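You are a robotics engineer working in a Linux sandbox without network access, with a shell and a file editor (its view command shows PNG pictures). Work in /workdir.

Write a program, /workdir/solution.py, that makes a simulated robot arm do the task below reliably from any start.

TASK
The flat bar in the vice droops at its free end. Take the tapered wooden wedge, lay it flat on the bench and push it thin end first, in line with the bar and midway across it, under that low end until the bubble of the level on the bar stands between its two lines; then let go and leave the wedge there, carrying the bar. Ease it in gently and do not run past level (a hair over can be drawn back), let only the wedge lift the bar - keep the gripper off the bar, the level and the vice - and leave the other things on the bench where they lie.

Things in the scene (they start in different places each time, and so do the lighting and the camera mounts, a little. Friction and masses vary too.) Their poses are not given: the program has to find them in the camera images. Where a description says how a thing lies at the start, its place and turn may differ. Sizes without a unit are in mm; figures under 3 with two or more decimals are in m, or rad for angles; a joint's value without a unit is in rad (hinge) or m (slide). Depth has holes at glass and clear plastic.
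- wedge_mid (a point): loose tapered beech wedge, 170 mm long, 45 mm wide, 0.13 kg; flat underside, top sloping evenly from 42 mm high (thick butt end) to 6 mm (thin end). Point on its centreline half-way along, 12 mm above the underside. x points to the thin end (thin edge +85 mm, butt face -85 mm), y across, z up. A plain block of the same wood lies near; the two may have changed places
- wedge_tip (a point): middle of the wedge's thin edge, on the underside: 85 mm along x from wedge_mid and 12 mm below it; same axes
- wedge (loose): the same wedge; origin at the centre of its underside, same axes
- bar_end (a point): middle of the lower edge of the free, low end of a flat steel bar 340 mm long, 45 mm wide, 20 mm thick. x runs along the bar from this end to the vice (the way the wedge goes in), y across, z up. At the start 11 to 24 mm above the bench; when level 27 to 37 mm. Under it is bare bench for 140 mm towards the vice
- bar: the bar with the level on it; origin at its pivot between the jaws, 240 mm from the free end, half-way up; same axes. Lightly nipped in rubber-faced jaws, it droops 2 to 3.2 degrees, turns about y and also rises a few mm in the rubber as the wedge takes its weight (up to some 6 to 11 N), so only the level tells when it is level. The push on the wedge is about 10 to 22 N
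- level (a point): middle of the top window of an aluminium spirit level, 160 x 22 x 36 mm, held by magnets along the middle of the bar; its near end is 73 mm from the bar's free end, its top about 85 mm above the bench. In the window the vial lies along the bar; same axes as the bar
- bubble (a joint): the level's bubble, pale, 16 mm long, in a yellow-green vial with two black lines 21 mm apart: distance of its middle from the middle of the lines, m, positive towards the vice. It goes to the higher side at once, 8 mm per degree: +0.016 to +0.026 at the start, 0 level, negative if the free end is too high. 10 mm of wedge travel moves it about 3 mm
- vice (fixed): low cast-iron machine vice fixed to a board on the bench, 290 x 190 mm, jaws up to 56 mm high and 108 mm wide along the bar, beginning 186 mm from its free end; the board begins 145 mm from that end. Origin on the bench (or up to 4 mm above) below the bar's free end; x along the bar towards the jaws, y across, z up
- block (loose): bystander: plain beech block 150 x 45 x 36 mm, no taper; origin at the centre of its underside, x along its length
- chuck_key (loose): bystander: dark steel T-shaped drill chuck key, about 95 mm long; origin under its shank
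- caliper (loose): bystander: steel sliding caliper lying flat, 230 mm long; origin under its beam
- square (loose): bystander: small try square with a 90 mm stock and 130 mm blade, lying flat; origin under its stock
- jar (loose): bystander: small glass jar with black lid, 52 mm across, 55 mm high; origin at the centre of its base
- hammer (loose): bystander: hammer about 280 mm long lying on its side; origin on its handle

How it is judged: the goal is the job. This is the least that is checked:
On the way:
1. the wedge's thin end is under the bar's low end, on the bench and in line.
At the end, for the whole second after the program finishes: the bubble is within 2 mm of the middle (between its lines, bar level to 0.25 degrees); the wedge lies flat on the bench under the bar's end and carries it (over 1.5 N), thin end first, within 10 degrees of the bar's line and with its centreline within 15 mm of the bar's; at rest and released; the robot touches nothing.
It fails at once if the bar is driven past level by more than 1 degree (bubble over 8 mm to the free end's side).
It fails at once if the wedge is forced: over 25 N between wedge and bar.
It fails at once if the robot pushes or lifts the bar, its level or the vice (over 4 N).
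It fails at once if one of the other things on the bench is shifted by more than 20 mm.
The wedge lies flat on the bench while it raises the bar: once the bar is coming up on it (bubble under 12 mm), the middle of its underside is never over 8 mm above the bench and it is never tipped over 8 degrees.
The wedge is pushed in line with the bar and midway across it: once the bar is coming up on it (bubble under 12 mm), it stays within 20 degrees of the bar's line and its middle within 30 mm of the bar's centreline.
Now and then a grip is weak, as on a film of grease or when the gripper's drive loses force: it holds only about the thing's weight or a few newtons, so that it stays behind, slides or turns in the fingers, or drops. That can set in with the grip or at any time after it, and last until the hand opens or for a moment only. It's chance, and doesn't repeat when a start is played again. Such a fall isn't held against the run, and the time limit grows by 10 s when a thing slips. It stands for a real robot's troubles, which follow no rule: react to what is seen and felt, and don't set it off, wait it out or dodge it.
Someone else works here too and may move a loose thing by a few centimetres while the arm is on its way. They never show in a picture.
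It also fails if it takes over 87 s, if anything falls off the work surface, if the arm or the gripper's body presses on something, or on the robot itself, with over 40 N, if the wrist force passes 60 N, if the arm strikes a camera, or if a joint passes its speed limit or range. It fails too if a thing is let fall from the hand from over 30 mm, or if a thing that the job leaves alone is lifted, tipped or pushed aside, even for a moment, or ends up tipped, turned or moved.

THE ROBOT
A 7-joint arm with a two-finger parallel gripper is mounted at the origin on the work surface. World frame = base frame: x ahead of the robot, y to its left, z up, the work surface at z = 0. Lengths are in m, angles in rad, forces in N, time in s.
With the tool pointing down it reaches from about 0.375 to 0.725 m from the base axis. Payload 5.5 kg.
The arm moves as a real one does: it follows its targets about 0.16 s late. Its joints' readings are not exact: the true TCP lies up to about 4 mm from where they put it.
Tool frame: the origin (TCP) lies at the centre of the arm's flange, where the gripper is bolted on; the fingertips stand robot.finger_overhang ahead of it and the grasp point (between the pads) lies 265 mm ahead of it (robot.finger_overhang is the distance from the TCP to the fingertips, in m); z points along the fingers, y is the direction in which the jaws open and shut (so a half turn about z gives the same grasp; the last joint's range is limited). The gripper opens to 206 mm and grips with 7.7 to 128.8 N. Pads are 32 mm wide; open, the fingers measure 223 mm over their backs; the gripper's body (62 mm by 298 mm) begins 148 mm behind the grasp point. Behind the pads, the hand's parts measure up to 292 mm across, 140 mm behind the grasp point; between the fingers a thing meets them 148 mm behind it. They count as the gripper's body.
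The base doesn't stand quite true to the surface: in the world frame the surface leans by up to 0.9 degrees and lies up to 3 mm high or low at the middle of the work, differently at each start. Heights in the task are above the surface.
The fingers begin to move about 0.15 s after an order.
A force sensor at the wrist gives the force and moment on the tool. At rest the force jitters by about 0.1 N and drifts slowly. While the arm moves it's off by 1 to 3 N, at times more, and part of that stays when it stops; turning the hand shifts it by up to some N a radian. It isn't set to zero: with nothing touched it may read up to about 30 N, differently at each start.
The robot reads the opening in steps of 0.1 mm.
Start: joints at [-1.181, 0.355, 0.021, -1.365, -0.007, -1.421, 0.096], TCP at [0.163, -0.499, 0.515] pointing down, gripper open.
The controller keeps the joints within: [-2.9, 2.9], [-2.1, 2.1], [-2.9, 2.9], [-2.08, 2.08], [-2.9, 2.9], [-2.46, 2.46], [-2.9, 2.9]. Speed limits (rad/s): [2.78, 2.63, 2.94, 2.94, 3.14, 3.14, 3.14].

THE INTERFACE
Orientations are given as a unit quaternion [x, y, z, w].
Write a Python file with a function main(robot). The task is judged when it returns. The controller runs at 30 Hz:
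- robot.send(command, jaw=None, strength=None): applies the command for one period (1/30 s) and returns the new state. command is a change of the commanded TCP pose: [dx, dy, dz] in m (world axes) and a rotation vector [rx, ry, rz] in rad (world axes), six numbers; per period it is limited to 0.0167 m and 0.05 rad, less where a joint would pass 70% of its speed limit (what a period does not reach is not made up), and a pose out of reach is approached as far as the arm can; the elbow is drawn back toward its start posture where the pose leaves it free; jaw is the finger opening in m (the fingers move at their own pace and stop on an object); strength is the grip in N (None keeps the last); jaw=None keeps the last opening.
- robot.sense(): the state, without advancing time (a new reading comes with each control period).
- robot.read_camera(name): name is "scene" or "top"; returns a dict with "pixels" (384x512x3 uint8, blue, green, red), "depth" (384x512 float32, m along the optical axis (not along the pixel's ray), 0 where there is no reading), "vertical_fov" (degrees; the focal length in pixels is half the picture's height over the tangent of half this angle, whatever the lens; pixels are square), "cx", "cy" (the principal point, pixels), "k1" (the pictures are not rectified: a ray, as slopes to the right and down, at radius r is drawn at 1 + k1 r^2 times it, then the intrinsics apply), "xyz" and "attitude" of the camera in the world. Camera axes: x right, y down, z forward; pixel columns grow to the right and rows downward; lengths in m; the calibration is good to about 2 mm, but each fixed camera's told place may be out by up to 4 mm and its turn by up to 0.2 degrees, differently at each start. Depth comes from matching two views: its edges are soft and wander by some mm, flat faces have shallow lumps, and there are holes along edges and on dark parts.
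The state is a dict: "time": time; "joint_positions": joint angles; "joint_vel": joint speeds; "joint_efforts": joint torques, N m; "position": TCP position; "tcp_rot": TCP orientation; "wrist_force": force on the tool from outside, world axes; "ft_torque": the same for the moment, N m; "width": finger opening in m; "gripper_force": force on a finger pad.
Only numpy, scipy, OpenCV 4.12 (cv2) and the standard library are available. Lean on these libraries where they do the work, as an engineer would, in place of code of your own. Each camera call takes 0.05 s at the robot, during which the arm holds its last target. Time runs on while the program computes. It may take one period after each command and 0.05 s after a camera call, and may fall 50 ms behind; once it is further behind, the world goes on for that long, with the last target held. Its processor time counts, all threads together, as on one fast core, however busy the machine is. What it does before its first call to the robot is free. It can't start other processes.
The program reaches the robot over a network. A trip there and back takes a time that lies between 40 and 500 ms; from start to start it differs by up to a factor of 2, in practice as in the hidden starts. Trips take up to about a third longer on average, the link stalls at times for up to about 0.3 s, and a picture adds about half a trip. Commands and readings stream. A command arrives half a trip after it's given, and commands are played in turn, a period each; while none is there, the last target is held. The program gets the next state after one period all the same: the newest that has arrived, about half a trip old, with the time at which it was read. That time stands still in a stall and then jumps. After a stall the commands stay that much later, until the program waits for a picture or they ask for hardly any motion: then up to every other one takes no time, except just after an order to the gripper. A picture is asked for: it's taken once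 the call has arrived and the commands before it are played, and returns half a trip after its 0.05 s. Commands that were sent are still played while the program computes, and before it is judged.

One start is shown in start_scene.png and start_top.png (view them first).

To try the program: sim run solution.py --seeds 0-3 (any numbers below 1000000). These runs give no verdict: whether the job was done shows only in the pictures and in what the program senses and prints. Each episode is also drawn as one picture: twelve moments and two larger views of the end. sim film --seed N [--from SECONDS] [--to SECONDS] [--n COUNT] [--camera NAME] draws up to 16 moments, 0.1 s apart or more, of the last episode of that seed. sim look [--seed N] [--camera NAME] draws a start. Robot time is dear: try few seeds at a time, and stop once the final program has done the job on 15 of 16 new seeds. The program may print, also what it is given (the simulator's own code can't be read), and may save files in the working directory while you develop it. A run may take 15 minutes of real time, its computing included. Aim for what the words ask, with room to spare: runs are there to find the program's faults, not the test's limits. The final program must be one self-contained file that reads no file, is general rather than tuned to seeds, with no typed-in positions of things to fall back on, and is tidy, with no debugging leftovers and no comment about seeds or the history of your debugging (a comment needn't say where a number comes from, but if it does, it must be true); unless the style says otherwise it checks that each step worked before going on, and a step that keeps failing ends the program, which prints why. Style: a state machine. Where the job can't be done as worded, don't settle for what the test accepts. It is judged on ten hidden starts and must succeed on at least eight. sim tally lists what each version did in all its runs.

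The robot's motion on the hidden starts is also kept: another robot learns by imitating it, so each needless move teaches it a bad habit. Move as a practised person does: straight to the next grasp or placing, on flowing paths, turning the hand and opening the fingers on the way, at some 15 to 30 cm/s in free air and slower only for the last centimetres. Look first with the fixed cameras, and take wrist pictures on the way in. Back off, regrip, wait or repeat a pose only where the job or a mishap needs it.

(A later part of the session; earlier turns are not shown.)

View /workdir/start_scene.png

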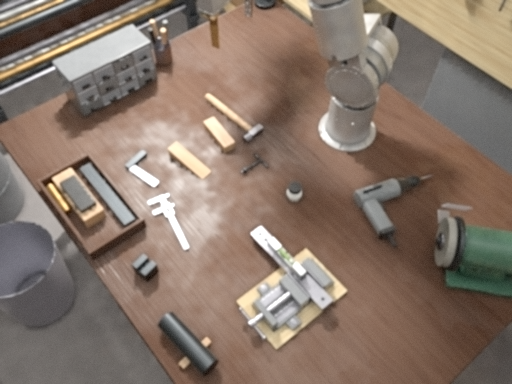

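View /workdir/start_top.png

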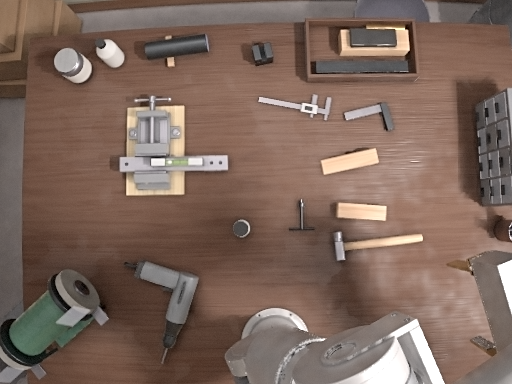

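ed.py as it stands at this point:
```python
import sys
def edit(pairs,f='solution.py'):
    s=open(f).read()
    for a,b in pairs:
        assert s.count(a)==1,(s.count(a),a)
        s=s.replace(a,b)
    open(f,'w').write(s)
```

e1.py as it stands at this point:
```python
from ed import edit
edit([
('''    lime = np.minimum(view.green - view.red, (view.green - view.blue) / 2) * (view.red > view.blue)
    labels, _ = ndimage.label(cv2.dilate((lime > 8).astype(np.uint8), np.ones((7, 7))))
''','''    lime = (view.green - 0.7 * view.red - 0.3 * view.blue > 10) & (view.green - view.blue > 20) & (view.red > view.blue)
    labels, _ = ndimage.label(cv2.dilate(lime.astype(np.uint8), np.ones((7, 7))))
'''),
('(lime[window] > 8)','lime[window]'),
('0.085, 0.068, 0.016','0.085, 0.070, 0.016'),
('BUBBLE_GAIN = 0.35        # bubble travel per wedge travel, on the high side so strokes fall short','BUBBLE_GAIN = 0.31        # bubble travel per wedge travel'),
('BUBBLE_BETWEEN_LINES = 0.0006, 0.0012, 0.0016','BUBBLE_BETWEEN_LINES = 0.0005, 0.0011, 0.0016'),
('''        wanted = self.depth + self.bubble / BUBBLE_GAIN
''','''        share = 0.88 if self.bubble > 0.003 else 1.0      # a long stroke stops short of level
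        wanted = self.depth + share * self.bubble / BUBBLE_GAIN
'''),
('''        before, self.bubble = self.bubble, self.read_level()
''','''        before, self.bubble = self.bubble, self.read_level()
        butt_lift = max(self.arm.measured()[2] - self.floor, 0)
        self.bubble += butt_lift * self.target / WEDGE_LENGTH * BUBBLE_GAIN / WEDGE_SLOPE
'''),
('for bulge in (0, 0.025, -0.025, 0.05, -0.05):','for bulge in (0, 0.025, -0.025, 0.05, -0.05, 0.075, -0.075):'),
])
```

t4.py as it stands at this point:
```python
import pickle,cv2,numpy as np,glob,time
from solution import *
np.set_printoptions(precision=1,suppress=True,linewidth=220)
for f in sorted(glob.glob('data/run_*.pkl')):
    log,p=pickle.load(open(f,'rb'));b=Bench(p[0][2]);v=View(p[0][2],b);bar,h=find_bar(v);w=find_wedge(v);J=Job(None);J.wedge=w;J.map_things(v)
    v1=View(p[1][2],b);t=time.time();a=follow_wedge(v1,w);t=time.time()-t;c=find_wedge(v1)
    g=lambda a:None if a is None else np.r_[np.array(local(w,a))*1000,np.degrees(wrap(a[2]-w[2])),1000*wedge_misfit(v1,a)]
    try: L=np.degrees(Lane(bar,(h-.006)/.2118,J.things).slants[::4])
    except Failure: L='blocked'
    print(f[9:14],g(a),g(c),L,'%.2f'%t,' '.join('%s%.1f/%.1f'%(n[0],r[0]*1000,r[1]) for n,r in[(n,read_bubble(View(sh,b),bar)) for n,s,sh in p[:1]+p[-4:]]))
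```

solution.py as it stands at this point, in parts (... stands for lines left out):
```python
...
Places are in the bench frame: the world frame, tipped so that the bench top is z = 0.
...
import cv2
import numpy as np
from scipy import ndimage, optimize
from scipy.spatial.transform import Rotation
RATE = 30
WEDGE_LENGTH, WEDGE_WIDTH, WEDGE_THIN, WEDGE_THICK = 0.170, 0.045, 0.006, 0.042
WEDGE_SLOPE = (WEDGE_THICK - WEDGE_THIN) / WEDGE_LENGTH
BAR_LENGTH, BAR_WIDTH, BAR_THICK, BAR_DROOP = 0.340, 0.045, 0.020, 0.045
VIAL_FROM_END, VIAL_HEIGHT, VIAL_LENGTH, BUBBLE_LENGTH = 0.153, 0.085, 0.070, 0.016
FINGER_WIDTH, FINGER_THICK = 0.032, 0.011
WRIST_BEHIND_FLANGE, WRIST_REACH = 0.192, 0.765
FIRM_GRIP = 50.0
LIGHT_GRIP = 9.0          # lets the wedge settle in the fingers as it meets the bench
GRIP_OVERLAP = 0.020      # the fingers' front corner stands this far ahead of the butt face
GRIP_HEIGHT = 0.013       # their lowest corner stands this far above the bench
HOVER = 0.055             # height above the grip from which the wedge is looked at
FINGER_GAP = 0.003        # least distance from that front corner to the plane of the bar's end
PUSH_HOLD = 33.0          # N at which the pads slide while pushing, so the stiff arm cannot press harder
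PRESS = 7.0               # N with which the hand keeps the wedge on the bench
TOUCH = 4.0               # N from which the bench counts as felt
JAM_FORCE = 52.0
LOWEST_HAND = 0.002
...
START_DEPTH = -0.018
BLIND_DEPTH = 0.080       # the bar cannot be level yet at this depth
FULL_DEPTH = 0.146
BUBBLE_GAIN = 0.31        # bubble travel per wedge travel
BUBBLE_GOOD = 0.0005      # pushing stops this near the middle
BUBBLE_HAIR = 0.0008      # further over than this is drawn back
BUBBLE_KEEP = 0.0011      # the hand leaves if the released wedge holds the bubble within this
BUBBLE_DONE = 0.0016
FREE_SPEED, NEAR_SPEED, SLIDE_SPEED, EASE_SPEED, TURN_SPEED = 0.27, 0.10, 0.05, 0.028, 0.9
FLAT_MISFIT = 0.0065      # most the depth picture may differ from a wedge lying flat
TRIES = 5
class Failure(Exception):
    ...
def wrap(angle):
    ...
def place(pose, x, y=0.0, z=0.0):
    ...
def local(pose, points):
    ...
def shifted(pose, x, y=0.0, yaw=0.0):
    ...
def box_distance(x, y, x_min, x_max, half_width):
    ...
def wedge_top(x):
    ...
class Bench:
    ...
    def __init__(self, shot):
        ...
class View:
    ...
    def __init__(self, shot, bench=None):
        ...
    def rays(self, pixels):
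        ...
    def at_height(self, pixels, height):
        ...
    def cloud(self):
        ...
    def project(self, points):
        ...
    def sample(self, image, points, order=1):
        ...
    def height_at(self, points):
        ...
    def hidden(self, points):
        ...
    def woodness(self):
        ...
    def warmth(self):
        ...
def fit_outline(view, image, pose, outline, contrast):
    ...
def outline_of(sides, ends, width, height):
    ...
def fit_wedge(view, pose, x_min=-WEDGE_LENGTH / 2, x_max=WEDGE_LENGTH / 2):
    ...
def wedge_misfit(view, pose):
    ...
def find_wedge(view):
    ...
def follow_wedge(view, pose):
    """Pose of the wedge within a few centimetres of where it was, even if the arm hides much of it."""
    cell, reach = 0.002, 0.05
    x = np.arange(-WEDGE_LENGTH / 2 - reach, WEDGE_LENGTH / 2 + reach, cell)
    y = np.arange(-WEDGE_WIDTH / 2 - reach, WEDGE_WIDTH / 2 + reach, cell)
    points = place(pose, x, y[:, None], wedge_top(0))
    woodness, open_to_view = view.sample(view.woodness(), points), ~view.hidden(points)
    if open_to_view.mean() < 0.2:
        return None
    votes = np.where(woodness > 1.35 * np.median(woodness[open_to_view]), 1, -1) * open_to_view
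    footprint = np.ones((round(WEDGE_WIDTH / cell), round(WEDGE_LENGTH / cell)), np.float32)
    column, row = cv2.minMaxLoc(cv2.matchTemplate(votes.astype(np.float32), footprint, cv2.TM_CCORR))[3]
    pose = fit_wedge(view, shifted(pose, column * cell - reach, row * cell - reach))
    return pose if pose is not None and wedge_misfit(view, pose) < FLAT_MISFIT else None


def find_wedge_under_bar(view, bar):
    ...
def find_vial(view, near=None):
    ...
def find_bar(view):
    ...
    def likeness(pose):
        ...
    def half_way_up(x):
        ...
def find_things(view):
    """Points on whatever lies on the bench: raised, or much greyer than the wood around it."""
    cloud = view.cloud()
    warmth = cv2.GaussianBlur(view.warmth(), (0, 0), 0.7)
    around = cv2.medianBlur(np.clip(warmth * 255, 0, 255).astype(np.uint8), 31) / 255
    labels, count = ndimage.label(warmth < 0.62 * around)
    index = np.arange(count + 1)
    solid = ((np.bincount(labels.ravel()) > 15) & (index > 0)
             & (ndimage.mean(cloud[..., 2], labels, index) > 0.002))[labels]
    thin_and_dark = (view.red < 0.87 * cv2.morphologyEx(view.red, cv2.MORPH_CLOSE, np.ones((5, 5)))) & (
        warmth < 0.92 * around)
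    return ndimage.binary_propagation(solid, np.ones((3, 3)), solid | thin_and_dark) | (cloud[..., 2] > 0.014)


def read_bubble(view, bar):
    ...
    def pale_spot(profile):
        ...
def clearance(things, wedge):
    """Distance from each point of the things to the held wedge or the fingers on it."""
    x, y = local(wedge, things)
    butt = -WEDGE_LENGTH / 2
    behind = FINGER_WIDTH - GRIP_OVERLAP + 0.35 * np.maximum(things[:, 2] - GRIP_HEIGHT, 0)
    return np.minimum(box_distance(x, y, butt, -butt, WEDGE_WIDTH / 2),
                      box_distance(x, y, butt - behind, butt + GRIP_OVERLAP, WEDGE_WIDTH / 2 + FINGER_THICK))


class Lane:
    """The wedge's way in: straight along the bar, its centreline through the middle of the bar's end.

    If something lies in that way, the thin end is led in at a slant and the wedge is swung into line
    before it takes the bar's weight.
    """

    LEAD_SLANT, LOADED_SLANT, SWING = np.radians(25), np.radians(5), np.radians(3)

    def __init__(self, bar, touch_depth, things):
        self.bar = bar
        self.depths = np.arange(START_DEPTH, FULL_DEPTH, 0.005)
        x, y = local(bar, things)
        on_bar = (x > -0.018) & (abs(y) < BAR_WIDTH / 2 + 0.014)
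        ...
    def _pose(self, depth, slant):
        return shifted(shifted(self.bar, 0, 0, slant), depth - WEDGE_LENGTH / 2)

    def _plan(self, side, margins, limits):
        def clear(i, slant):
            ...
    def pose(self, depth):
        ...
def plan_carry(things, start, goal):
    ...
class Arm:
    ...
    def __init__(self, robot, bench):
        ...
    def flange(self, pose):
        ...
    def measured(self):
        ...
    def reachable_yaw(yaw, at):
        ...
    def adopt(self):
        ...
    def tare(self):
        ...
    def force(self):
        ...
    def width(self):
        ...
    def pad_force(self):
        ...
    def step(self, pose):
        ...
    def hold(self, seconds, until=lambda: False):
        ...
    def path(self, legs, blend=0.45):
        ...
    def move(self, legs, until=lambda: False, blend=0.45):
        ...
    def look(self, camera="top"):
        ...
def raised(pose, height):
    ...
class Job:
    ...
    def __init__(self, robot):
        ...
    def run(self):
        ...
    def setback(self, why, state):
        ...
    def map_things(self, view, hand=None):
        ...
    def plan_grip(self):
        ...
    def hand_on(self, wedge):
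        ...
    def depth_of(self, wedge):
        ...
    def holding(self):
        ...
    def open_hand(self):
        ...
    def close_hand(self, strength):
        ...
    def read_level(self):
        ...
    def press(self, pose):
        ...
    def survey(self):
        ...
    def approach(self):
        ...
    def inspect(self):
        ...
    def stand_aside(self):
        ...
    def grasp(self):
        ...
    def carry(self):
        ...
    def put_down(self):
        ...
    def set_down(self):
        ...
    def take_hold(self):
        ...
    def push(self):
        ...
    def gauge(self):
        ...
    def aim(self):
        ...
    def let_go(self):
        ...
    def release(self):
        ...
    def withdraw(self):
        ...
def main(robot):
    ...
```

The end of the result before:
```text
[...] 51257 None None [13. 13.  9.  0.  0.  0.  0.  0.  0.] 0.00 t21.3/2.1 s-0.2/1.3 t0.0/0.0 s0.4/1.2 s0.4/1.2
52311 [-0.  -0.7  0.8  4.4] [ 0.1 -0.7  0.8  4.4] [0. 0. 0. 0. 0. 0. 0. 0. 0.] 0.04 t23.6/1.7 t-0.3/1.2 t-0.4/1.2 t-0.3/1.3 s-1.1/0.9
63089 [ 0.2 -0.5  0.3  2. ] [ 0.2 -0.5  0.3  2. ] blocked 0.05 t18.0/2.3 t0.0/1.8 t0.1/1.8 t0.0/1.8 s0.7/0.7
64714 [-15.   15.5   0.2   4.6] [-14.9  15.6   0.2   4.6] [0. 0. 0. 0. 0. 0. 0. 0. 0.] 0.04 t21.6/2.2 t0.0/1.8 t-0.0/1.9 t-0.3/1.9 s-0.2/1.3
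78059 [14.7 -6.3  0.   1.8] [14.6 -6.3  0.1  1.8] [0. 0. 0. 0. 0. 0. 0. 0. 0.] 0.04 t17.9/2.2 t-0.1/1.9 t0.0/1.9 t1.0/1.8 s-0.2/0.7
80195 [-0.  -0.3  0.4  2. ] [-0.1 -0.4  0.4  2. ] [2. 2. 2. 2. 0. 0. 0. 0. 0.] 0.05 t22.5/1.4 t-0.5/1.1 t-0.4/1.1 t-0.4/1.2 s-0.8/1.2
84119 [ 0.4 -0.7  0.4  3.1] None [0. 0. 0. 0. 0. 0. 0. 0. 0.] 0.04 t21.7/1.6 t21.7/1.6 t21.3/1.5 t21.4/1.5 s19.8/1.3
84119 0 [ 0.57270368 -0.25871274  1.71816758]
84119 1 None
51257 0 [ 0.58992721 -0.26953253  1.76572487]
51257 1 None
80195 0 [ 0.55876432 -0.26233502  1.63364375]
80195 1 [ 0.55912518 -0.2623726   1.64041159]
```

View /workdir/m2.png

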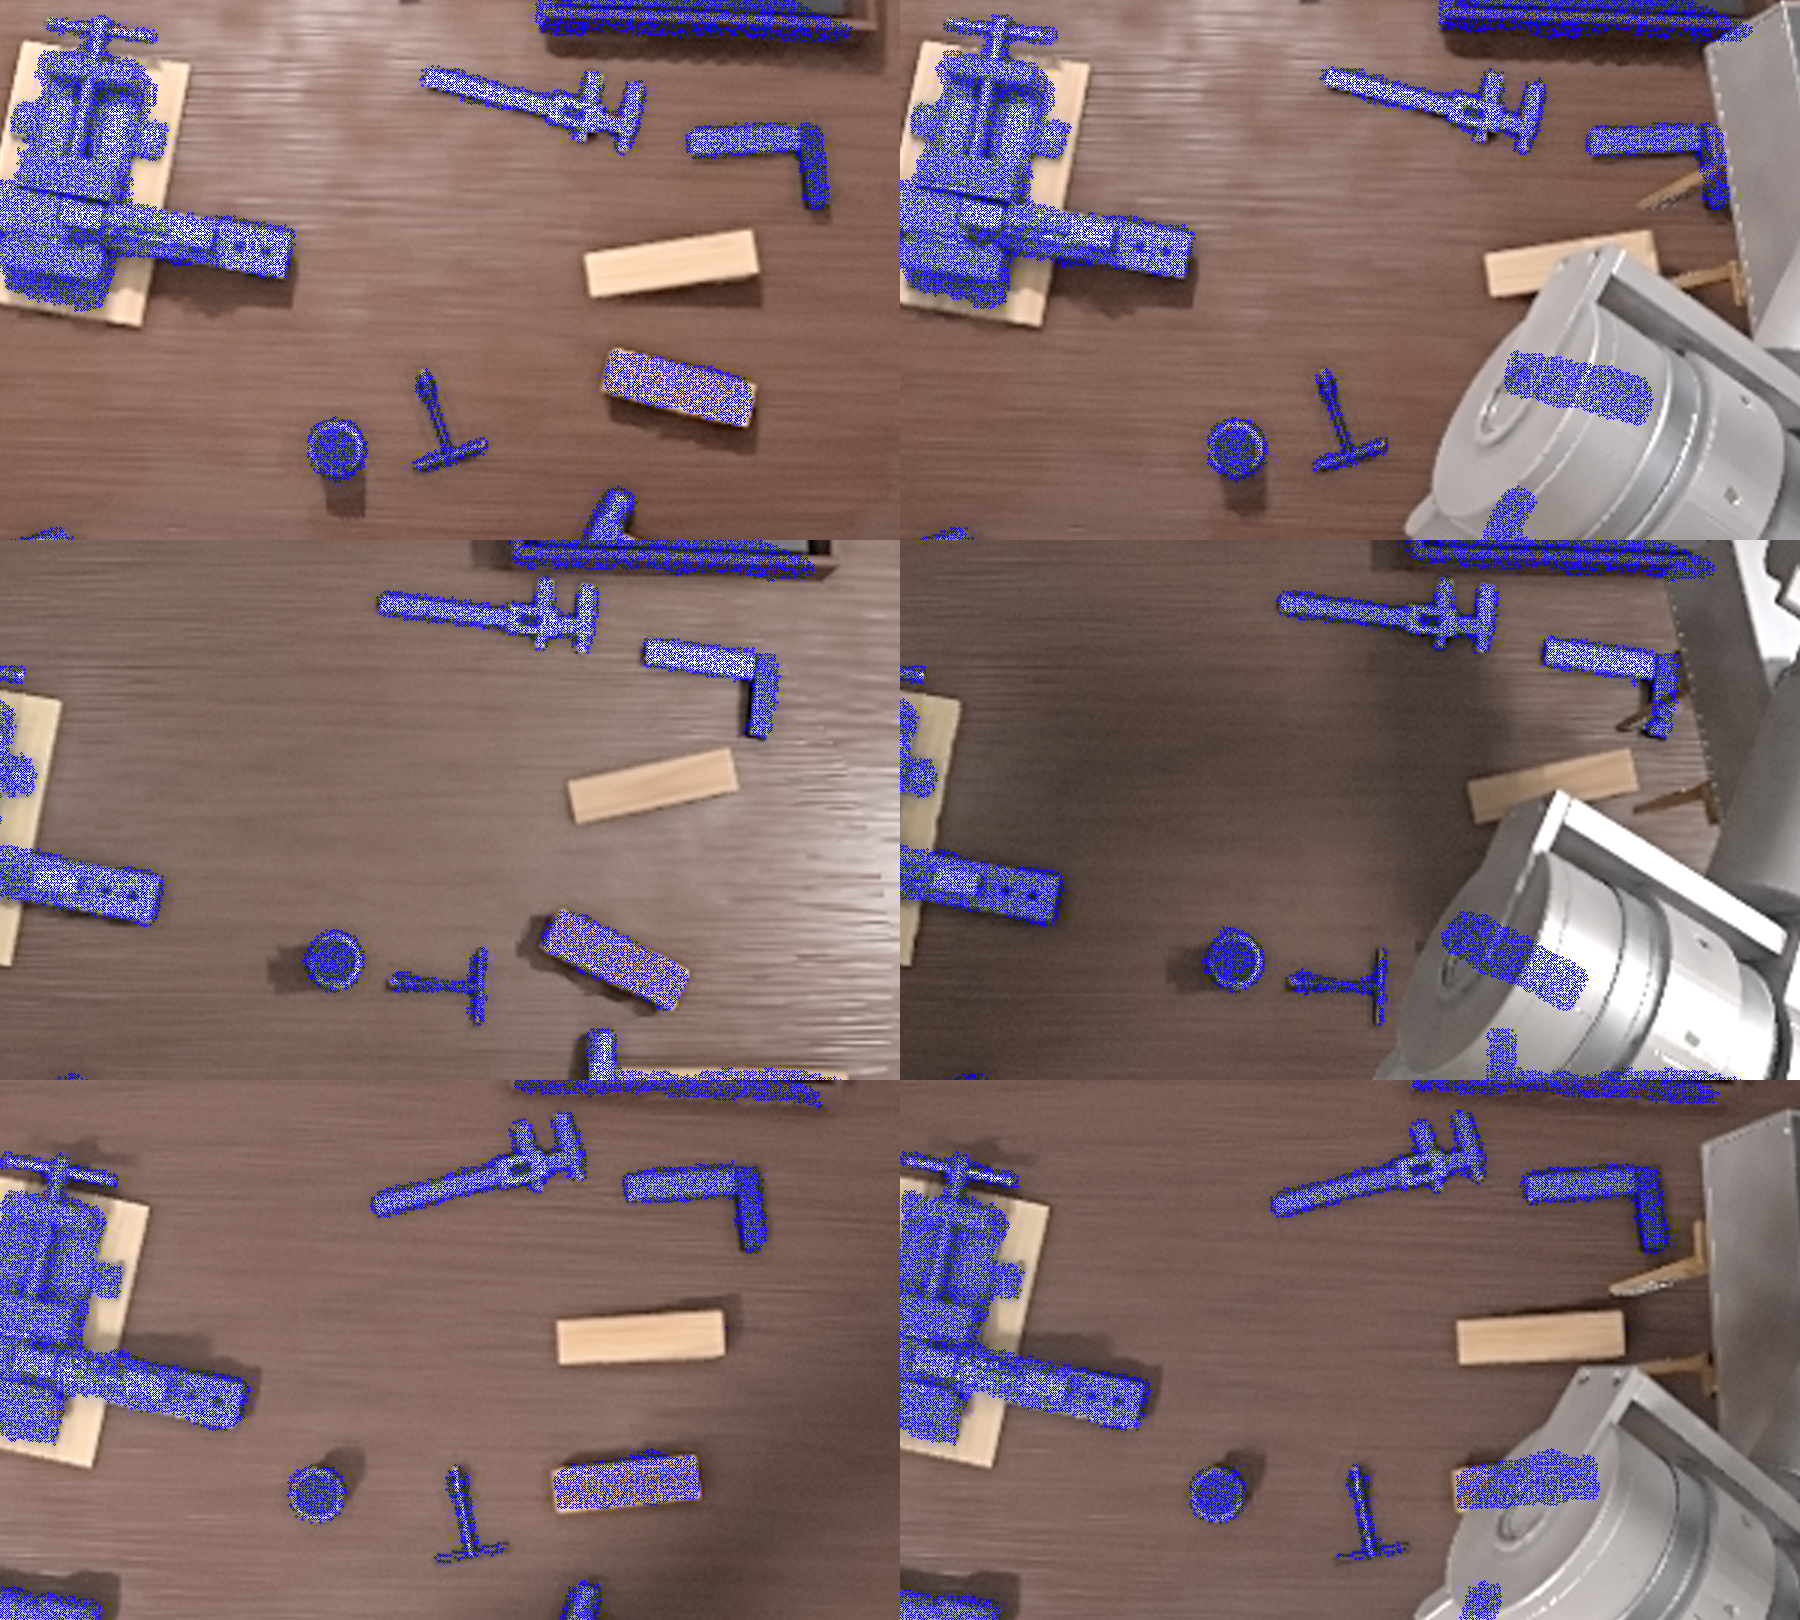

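```bash
cd /workdir; cat > e1.py <<'E'
from ed import edit
edit([
('''    return ndimage.binary_propagation(solid, np.ones((3, 3)), solid | thin_and_dark) | (cloud[..., 2] > 0.014)
''','''    thin_parts = ndimage.binary_propagation(solid, np.ones((3, 3)), solid | thin_and_dark)
    return solid | (thin_parts & ~ndimage.binary_dilation(solid, iterations=2)) | (cloud[..., 2] > 0.016)
'''),
('''    woodness, open_to_view = view.sample(view.woodness(), points), ~view.hidden(points)
''','''    woodness, yellow = view.sample(view.woodness(), points), view.sample(view.green - view.blue, points)
    open_to_view = ~view.hidden(points)
'''),
('''    votes = np.where(woodness > 1.35 * np.median(woodness[open_to_view]), 1, -1) * open_to_view
''','''    wood = (woodness > 1.4 * np.median(woodness[open_to_view])) | (yellow > 1.5 * np.median(yellow[open_to_view]) + 6)
    votes = np.where(wood, 1, -1) * open_to_view
'''),
('''    """The wedge's way in: straight along the bar, its centreline through the middle of the bar's end.
''','''    """The wedge's way in: straight along the bar's centreline.
'''),
('''    before it takes the bar's weight.
''','''    as it takes the bar's weight, about a pivot on that line a little way in under the bar.
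'''),
('''np.radians(25), np.radians(5), np.radians(3)
''','''np.radians(22), np.radians(5), np.radians(3)
    PIVOT = 0.05
'''),
('shifted(shifted(self.bar, 0, 0, slant), depth - WEDGE_LENGTH / 2)','shifted(shifted(self.bar, self.PIVOT, 0, slant), depth - self.PIVOT - WEDGE_LENGTH / 2)'),
])
E
python3 e1.py; python3 t4.py | cut -c1-130; cat solution.py wrap.txt > dev.py; sim run dev.py --seeds 6,7,12,19,33,39,58,73,97 | grep -v -E ' s  (aim|survey|approach|push|gauge)|drawn|bubble [+-]'
```

```text
10057 [ 0.7 -0.3  0.2  2.9] [ 0.8 -0.3  0.3  2.9] [-5. -5. -5. -4. -0. -0. -0. -0. -0.] 0.05 t20.7/2.0 t0.6/1.8 t0.7/1.9 t0.8/1.8 
31270 [ 0.  -0.   0.   1.2] [-0.  -0.  -0.1  1.2] [0. 0. 0. 0. 0. 0. 0. 0. 0.] 0.04 t23.4/1.8 t-0.4/1.5 t-0.3/1.5 t-0.4/1.4 s-1.0/
35403 [23.4 10.2  0.3  2.3] [23.5 10.1  0.3  2.3] [0. 0. 0. 0. 0. 0. 0. 0. 0.] 0.04 t23.8/1.6 t-0.2/1.4 t-0.2/1.4 t-0.1/1.4 s0.2/1
39548 [ 0.2 -0.4  0.3  4.2] [ 0.2 -0.5  0.3  4.2] [0. 0. 0. 0. 0. 0. 0. 0. 0.] 0.04 t22.3/2.2 t0.2/1.3 t0.7/1.3 t1.1/2.0 s1.6/0.6
45032 [ 0.3 -0.2  0.2  3.4] [ 0.3 -0.3  0.3  3.4] [0. 0. 0. 0. 0. 0. 0. 0. 0.] 0.04 t20.7/1.9 t0.3/0.5 t0.5/0.5 t0.7/0.6 s1.6/1.1
48498 [ -7.2 -17.6  -0.3   2.8] [ -7.2 -17.6  -0.3   2.8] [0. 0. 0. 0. 0. 0. 0. 0. 0.] 0.04 t20.9/2.2 t-0.1/1.6 t-0.2/1.7 t-0.2/1.
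51257 [ 0.3 -0.  -0.1  2.7] None [11. 11.  9.  0.  0.  0.  0.  0.  0.] 0.05 t21.3/2.1 s-0.2/1.3 t0.0/0.0 s0.4/1.2 s0.4/1.2
52311 [-0.  -0.7  0.8  4.4] [ 0.1 -0.7  0.8  4.4] [0. 0. 0. 0. 0. 0. 0. 0. 0.] 0.04 t23.6/1.7 t-0.3/1.2 t-0.4/1.2 t-0.3/1.3 s-1.1/
63089 [ 0.2 -0.5  0.3  2. ] [ 0.2 -0.5  0.3  2. ] blocked 0.04 t18.0/2.3 t0.0/1.8 t0.1/1.8 t0.0/1.8 s0.7/0.7
64714 [-14.9  15.5   0.3   4.6] [-14.9  15.6   0.2   4.6] [0. 0. 0. 0. 0. 0. 0. 0. 0.] 0.05 t21.6/2.2 t0.0/1.8 t-0.0/1.9 t-0.3/1.9
78059 [14.7 -6.3  0.   1.8] [14.6 -6.3  0.1  1.8] [0. 0. 0. 0. 0. 0. 0. 0. 0.] 0.04 t17.9/2.2 t-0.1/1.9 t0.0/1.9 t1.0/1.8 s-0.2/0.
80195 [-0.  -0.3  0.4  2. ] [-0.1 -0.4  0.4  2. ] [1. 1. 1. 1. 0. 0. 0. 0. 0.] 0.04 t22.5/1.4 t-0.5/1.1 t-0.4/1.1 t-0.4/1.2 s-0.8/
84119 [ 0.4 -0.7  0.4  3.1] None [0. 0. 0. 0. 0. 0. 0. 0. 0.] 0.04 t21.7/1.6 t21.7/1.6 t21.3/1.5 t21.4/1.5 s19.8/1.3
seed 6: ran (20.19 s, 0.28 s of it while the program computed)
  peaks (forces smoothed over 0.04 s; joint_speed as a share of its limit): {'wrist_N': 30.76, 'joint_speed': 0.26}
  printed:
      2.8 s  inspect
             moved [ 0.  -0.3] 0.4 [ 0.559 -0.269  1.667]
      3.6 s  grasp
      5.4 s  carry
             carry 0.02 0.3 0.077 [6. 6. 6. 6. 6. 5. 5. 3. 0.] 0.06782354295980747
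      8.1 s  set_down
             down -2.8666666666666667 -2.0386134030515835 [-0.8 -4.9 18.9]
             grip [-0.0792 -0.0037] 0.0024406339894322794
             [10.9] [1.7]
             depth 0.08 0.017965868241503473 [-1.  -2.7 -2. ] [-0.0007 -0.0004 -0.0009  0.0003 -0.0011] 0.0021 0.014
             [-0.1] [1.8]
             depth 0.11491357551338348 0.012299100464941905 [  1.3 -11.9  27.8] [ 0.0025 -0.0014  0.0021  0.     -0.0021] -0.0 0.0141
     15.4 s  release
             [-0.1] [1.7]
     16.5 s  withdraw
             [0.] [1.7]
    done: the wedge carries the bar level
    key 63089
seed 7: ran (20.8 s, 0.28 s of it while the program computed)
  peaks (forces smoothed over 0.04 s; joint_speed as a share of its limit): {'wrist_N': 32.71, 'joint_speed': 0.25}
  printed:
      2.8 s  inspect
             moved [ 0.3 -0.8] 0.3 [ 0.573 -0.258  1.724]
      3.2 s  grasp
      4.9 s  carry
             carry 0.02 0.25999999999999995 0.077 [0. 0. 0. 0. 0. 0. 0. 0. 0.] 0.05525286495619352
      7.4 s  set_down
             down -2.8666666666666667 -1.4573649715236732 [-1.8 -2.8 17.9]
             grip [-0.0777 -0.0029] 0.0021163831593359215
             [14.6] [1.1]
             depth 0.08 0.02169058420602407 [ 1.3 -6.2 15.2] [-0.002  -0.0015 -0.0033 -0.0002 -0.0024] -0.0 0.0138
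             [0.4] [1.2]
             depth 0.12152337204660627 0.014627551516418112 [-6.2 -2.4 28.4] [ 0.0021 -0.      0.0026  0.0005  0.0006] 0.0002 0.0138
             [0.5] [1.2]
             depth 0.1233033646786182 0.0005517977159237023 [ -3.  -10.4  22.7] [ 0.002  -0.0015  0.0019  0.0011 -0.0006] -0.0 0.0139
     16.8 s  release
             [0.5] [1.1]
     17.6 s  withdraw
             [0.7] [1.1]
    done: the wedge carries the bar level
    key 84119
seed 12: ran (25.38 s, 0.3 s of it while the program computed)
  peaks (forces smoothed over 0.04 s; joint_speed as a share of its limit): {'wrist_N': 30.59, 'joint_speed': 0.25}
  printed:
      2.9 s  inspect
             moved [ 0.4 -0.1] -0.1 [ 0.59  -0.269  1.763]
      3.5 s  grasp
      5.2 s  carry
             carry 0.02 0.17999999999999988 0.077 [12. 12. 10.  0.  0.  0.  0.  0.  0.] 0.031087784789713347
             the grip has gone weak
      7.0 s  put_down
      7.6 s  let_go
      9.0 s  inspect
             moved [-0.9  1.3] -0.8 [ 0.522 -0.013  1.659]
      9.5 s  grasp
     11.5 s  carry
             carry 0.02 0.34 0.077 [11. 11.  9.  0.  0.  0.  0.  0.  0.] 0.031087784789713347
     13.4 s  set_down
             down -3.933333333333334 -2.9758007988015587 [-2.2 -4.5 19.6]
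             grip [-0.0809 -0.0005] 0.0027706800045774263
             [9.2] [1.9]
             depth 0.08 0.02131730158430206 [-0.4 -7.4 15.7] [ 0.0012 -0.0002  0.001   0.0007 -0.0005] -0.0 0.0135
             [-0.1] [2.]
             depth 0.10607457992956787 0.009185363384279591 [-2.4 -8.8  6.2] [ 0.0001  0.0007  0.0006 -0.0027  0.0013] -0.0 0.0136
     21.2 s  release
             [-0.2] [2.]
     22.1 s  withdraw
             [0.6] [1.5]
    done: the wedge carries the bar level
    key 51257
seed 19: ran (5.72 s, 0.21 s of it while the program computed)
  peaks (forces smoothed over 0.04 s; joint_speed as a share of its limit): {'wrist_N': 3.28, 'joint_speed': 0.2}
  printed:
      3.0 s  inspect
             moved [0.4 0.3] -0.2 [ 0.595 -0.228  1.472]
    stopped: something lies in front of the bar, so the wedge cannot be pushed in line without moving it
    key 36482
seed 33: ran (4.7 s, 0.21 s of it while the program computed)
  peaks (forces smoothed over 0.04 s; joint_speed as a share of its limit): {'wrist_N': 1.66, 'joint_speed': 0.22}; upsets: ['wedge was moved 18 mm at 2.0 s']
  printed:
      2.3 s  inspect
             moved [  5.4 -17.6] -0.0 [ 0.442 -0.236  1.421]
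    stopped: something lies in front of the bar, so the wedge cannot be pushed in line without moving it
    key 56695
seed 39: ran (6.42 s, 0.25 s of it while the program computed)
  peaks (forces smoothed over 0.04 s; joint_speed as a share of its limit): {'wrist_N': 2.73, 'joint_speed': 0.22}
  printed:
      2.9 s  inspect
             the wedge is not seen lying flat
      3.3 s  stand_aside
      4.2 s  inspect
             moved [-0.1  0.1] -0.2 [ 0.581 -0.241  1.785]
    stopped: something lies in front of the bar, so the wedge cannot be pushed in line without moving it
    key 36930
seed 58: ran (4.35 s, 0.21 s of it while the program computed)
  peaks (forces smoothed over 0.04 s; joint_speed as a share of its limit): {'wrist_N': 1.83, 'joint_speed': 0.19}; upsets: ['wedge was moved 17 mm at 1.6 s']
  printed:
      2.3 s  inspect
             moved [-12.6  10.7] 0.2 [ 0.407 -0.271  1.585]
    stopped: something lies in front of the bar, so the wedge cannot be pushed in line without moving it
    key 11348
seed 73: ran (21.86 s, 0.2 s of it while the program computed)
  peaks (forces smoothed over 0.04 s; joint_speed as a share of its limit): {'wrist_N': 29.77, 'joint_speed': 0.15}
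  printed:
      2.4 s  inspect
             moved [0.4 0.1] -0.3 [ 0.413 -0.238  1.737]
      3.2 s  grasp
      5.0 s  carry
             carry 0.0450372392013669 0.34 0.077 [5. 5. 5. 5. 5. 5. 5. 5. 0.] 0.03799554052455254
      7.2 s  set_down
             down -4.200000000000002 -2.93113693109338 [-2.1 -3.8 20.2]
             grip [-0.0804  0.0011] 0.013762897373385279
             [9.3] [1.7]
             depth 0.08 0.022121402241347878 [-0.1 -5.5  9.2] [ 0.0005 -0.0008  0.0012 -0.0011 -0.0022] -0.0 0.0127
             [1.3] [2.3]
             depth 0.1063414719202028 0.009279382153707804 [ 2.1 -6.2  0.8] [ 0.0007 -0.0011  0.0006 -0.0009 -0.0027] 0.0 0.0125
             [ 0.  -0.1] [0. 1.]
             depth 0.11069329508244774 0.0013490651802959342 [ 2.  -7.4  4.5] [ 0.0009 -0.0014  0.0008 -0.001  -0.0032] 0.0 0.0125
     16.6 s  release
             [ 0.  -0.2] [0.  1.1]
     18.2 s  withdraw
             [-0.9] [2.1]
    done: the wedge carries the bar level
    key 18372
seed 97: ran (20.23 s, 0.18 s of it while the program computed)
  peaks (forces smoothed over 0.04 s; joint_speed as a share of its limit): {'wrist_N': 33.5, 'joint_speed': 0.2}; upsets: ['wedge was moved 26 mm at 2.4 s']
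  printed:
      2.8 s  inspect
             moved [-26.7  -2.8] -0.1 [ 0.583 -0.26   1.489]
      3.2 s  grasp
      5.0 s  carry
             carry 0.02 0.34 0.06939926137297296 [-9. -7. -7. -5. -4. -3. -3. -3. -3.] 0.04207966002132557
      7.1 s  set_down
             down -3.4000000000000004 -1.8680339575370062 [-2.4 -3.6 18.5]
             grip [-0.0826 -0.0008] 0.0018437428642721755
             [12.2] [1.9]
             depth 0.08 0.022992444877621088 [ 2.1 -1.2  4.8] [-0.0008  0.0001 -0.0001 -0.0005  0.    ] -0.0016 0.0137
             [2.6] [1.6]
             depth 0.11449733747348392 0.012152471155431839 [ 2.6 -8.6 10.7] [ 0.0019 -0.0025 -0.0023  0.0006 -0.0017] 0.0 0.0111
             [-0.1] [1.3]
             depth 0.12279658908739112 0.002572768000311232 [ 2.8 -8.4  8.7] [ 0.0017 -0.0025 -0.0025  0.0006 -0.0018] 0.0 0.0111
     16.2 s  release
             [-0.3] [1.3]
     17.1 s  withdraw
             [-0.2] [1.3]
    done: the wedge carries the bar level
    key 77628
9 run
```

```bash
cd /workdir; cat > ln.py <<'E'
import pickle,cv2,numpy as np,sys
from solution import *
ims=[]
for k in sys.argv[1:]:
    log,p=pickle.load(open('data/run_%s.pkl'%k,'rb'));b=Bench(p[0][2]);J=Job(None);v=View(p[0][2],b);bar,h=find_bar(v);J.wedge=find_wedge(v);J.map_things(v)
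    X,Y=np.meshgrid(np.arange(-260,160)*.001,np.arange(-110,110)*.001);r=[]
    for vv in (v,View(p[-2][2],b)):
        P=place(bar,X,Y,.03);im=np.dstack([vv.sample(c,P,order=3) for c in(vv.blue,vv.green,vv.red)]).clip(0,255).astype(np.uint8)
        x,y=local(bar,J.things)
        for a,c in zip(x*1000+260,y*1000+110): cv2.circle(im,(int(a),int(c)),0,(255,0,0))
        for yy in(-33,-22,22,33):cv2.line(im,(60,110+yy),(260,110+yy),(0,255,255) if abs(yy)>30 else (0,0,255))
        r.append(im)
    ims.append(np.hstack(r))
    L=Lane.__new__(Lane);L.bar=bar;x,y=local(bar,J.things);T=J.things[(x>-.26)&(x<.12)&(abs(y)<.16)&~((x>-.018)&(abs(y)<.0365))]
    need=[next((a for a in sorted(range(-35,36),key=abs) if np.all(clearance(T,L._pose(d,np.radians(a)))>.003)),None) for d in np.arange(-.02,.145,.01)]
    print(k,'touch %.0f'%((h-.006)/.2118*1000),'bubble %.0f'%(read_bubble(v,bar)[0]*1000),need)
cv2.imwrite('m.png',np.vstack([np.hstack(ims[i:i+2]) for i in range(0,len(ims),2)]))
E
python3 ln.py 36482 56695 36930 11348 63089 18372 77628 51257
```

View /workdir/m.png

```text
36482 touch 41 bubble 22 [21, 19, 19, 19, 19, 19, 21, 23, 23, 23, 23, 23, 23, 21, 0, 0, 0]
56695 touch 58 bubble 22 [23, 23, 26, 26, 26, 26, 24, 5, 5, 5, 8, 11, 11, 12, 12, 12, 12]
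36930 touch 45 bubble 21 [14, 14, 16, 16, 17, 17, 17, 17, 17, 16, 0, 0, 0, 0, 0, 0, 0]
11348 touch 55 bubble 19 [0, 0, 0, 0, 0, 0, 0, 0, 0, 0, 0, 0, 0, 0, 0, 0, 0]
63089 touch 68 bubble 18 [1, 1, 1, 1, 1, 1, 1, 1, 1, 4, 6, 6, 6, 6, 5, 2, 0]
18372 touch 38 bubble 22 [0, 0, 0, 0, 0, 0, 0, 0, 0, 0, 0, 0, 5, 5, 5, 5, 0]
77628 touch 42 bubble 23 [-7, -7, -5, -5, -4, -2, -2, -2, -2, -2, -2, -1, -1, 0, 0, 0, 0]
51257 touch 31 bubble 21 [9, 9, 8, 8, -1, 0, 0, 0, 0, 0, 0, 0, 0, 0, 0, 0, 0]
```

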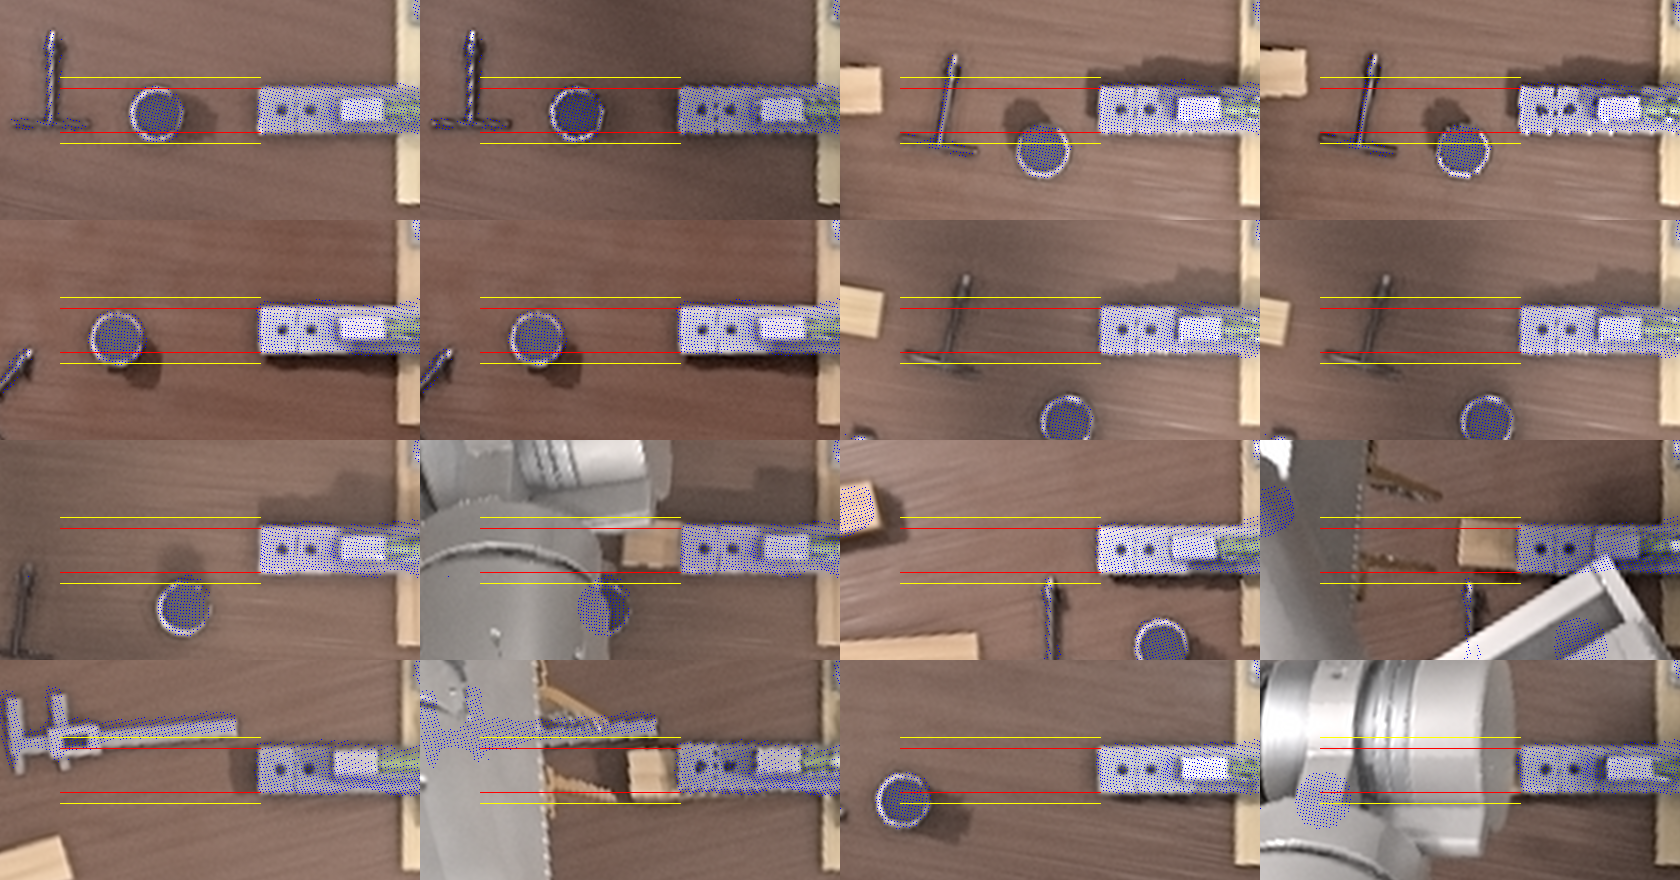

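```bash
cd /workdir; cat > ky.py <<'E'
import pickle,cv2,numpy as np,sys,glob
from solution import *
ims=[]
for f in sorted(glob.glob('data/run_*.pkl')):
    log,p=pickle.load(open(f,'rb'));b=Bench(p[0][2]);v=View(p[0][2],b);s=np.s_[185:255,215:330]
    w=cv2.GaussianBlur(v.warmth(),(0,0),.7);a=cv2.medianBlur(np.clip(w*255,0,255).astype(np.uint8),31)/255
    cm=lambda a,lo,hi:cv2.applyColorMap(np.clip((a-lo)/(hi-lo)*255,0,255).astype(np.uint8),cv2.COLORMAP_TURBO)
    im=p[0][2]['pixels'];m=im.copy();m[find_things(v)]=(255,0,0)
    ims.append(np.hstack([im[s],cm(w/(a+1e-3),.4,1.2)[s],cm(v.cloud()[...,2],-.002,.010)[s],m[s]]))
while len(ims)%2:ims.append(ims[0]*0)
cv2.imwrite('m.png',cv2.resize(np.vstack([np.hstack(ims[i:i+2]) for i in range(0,len(ims),2)]),None,fx=2,fy=2))
E
python3 ky.py
```

View /workdir/m.png

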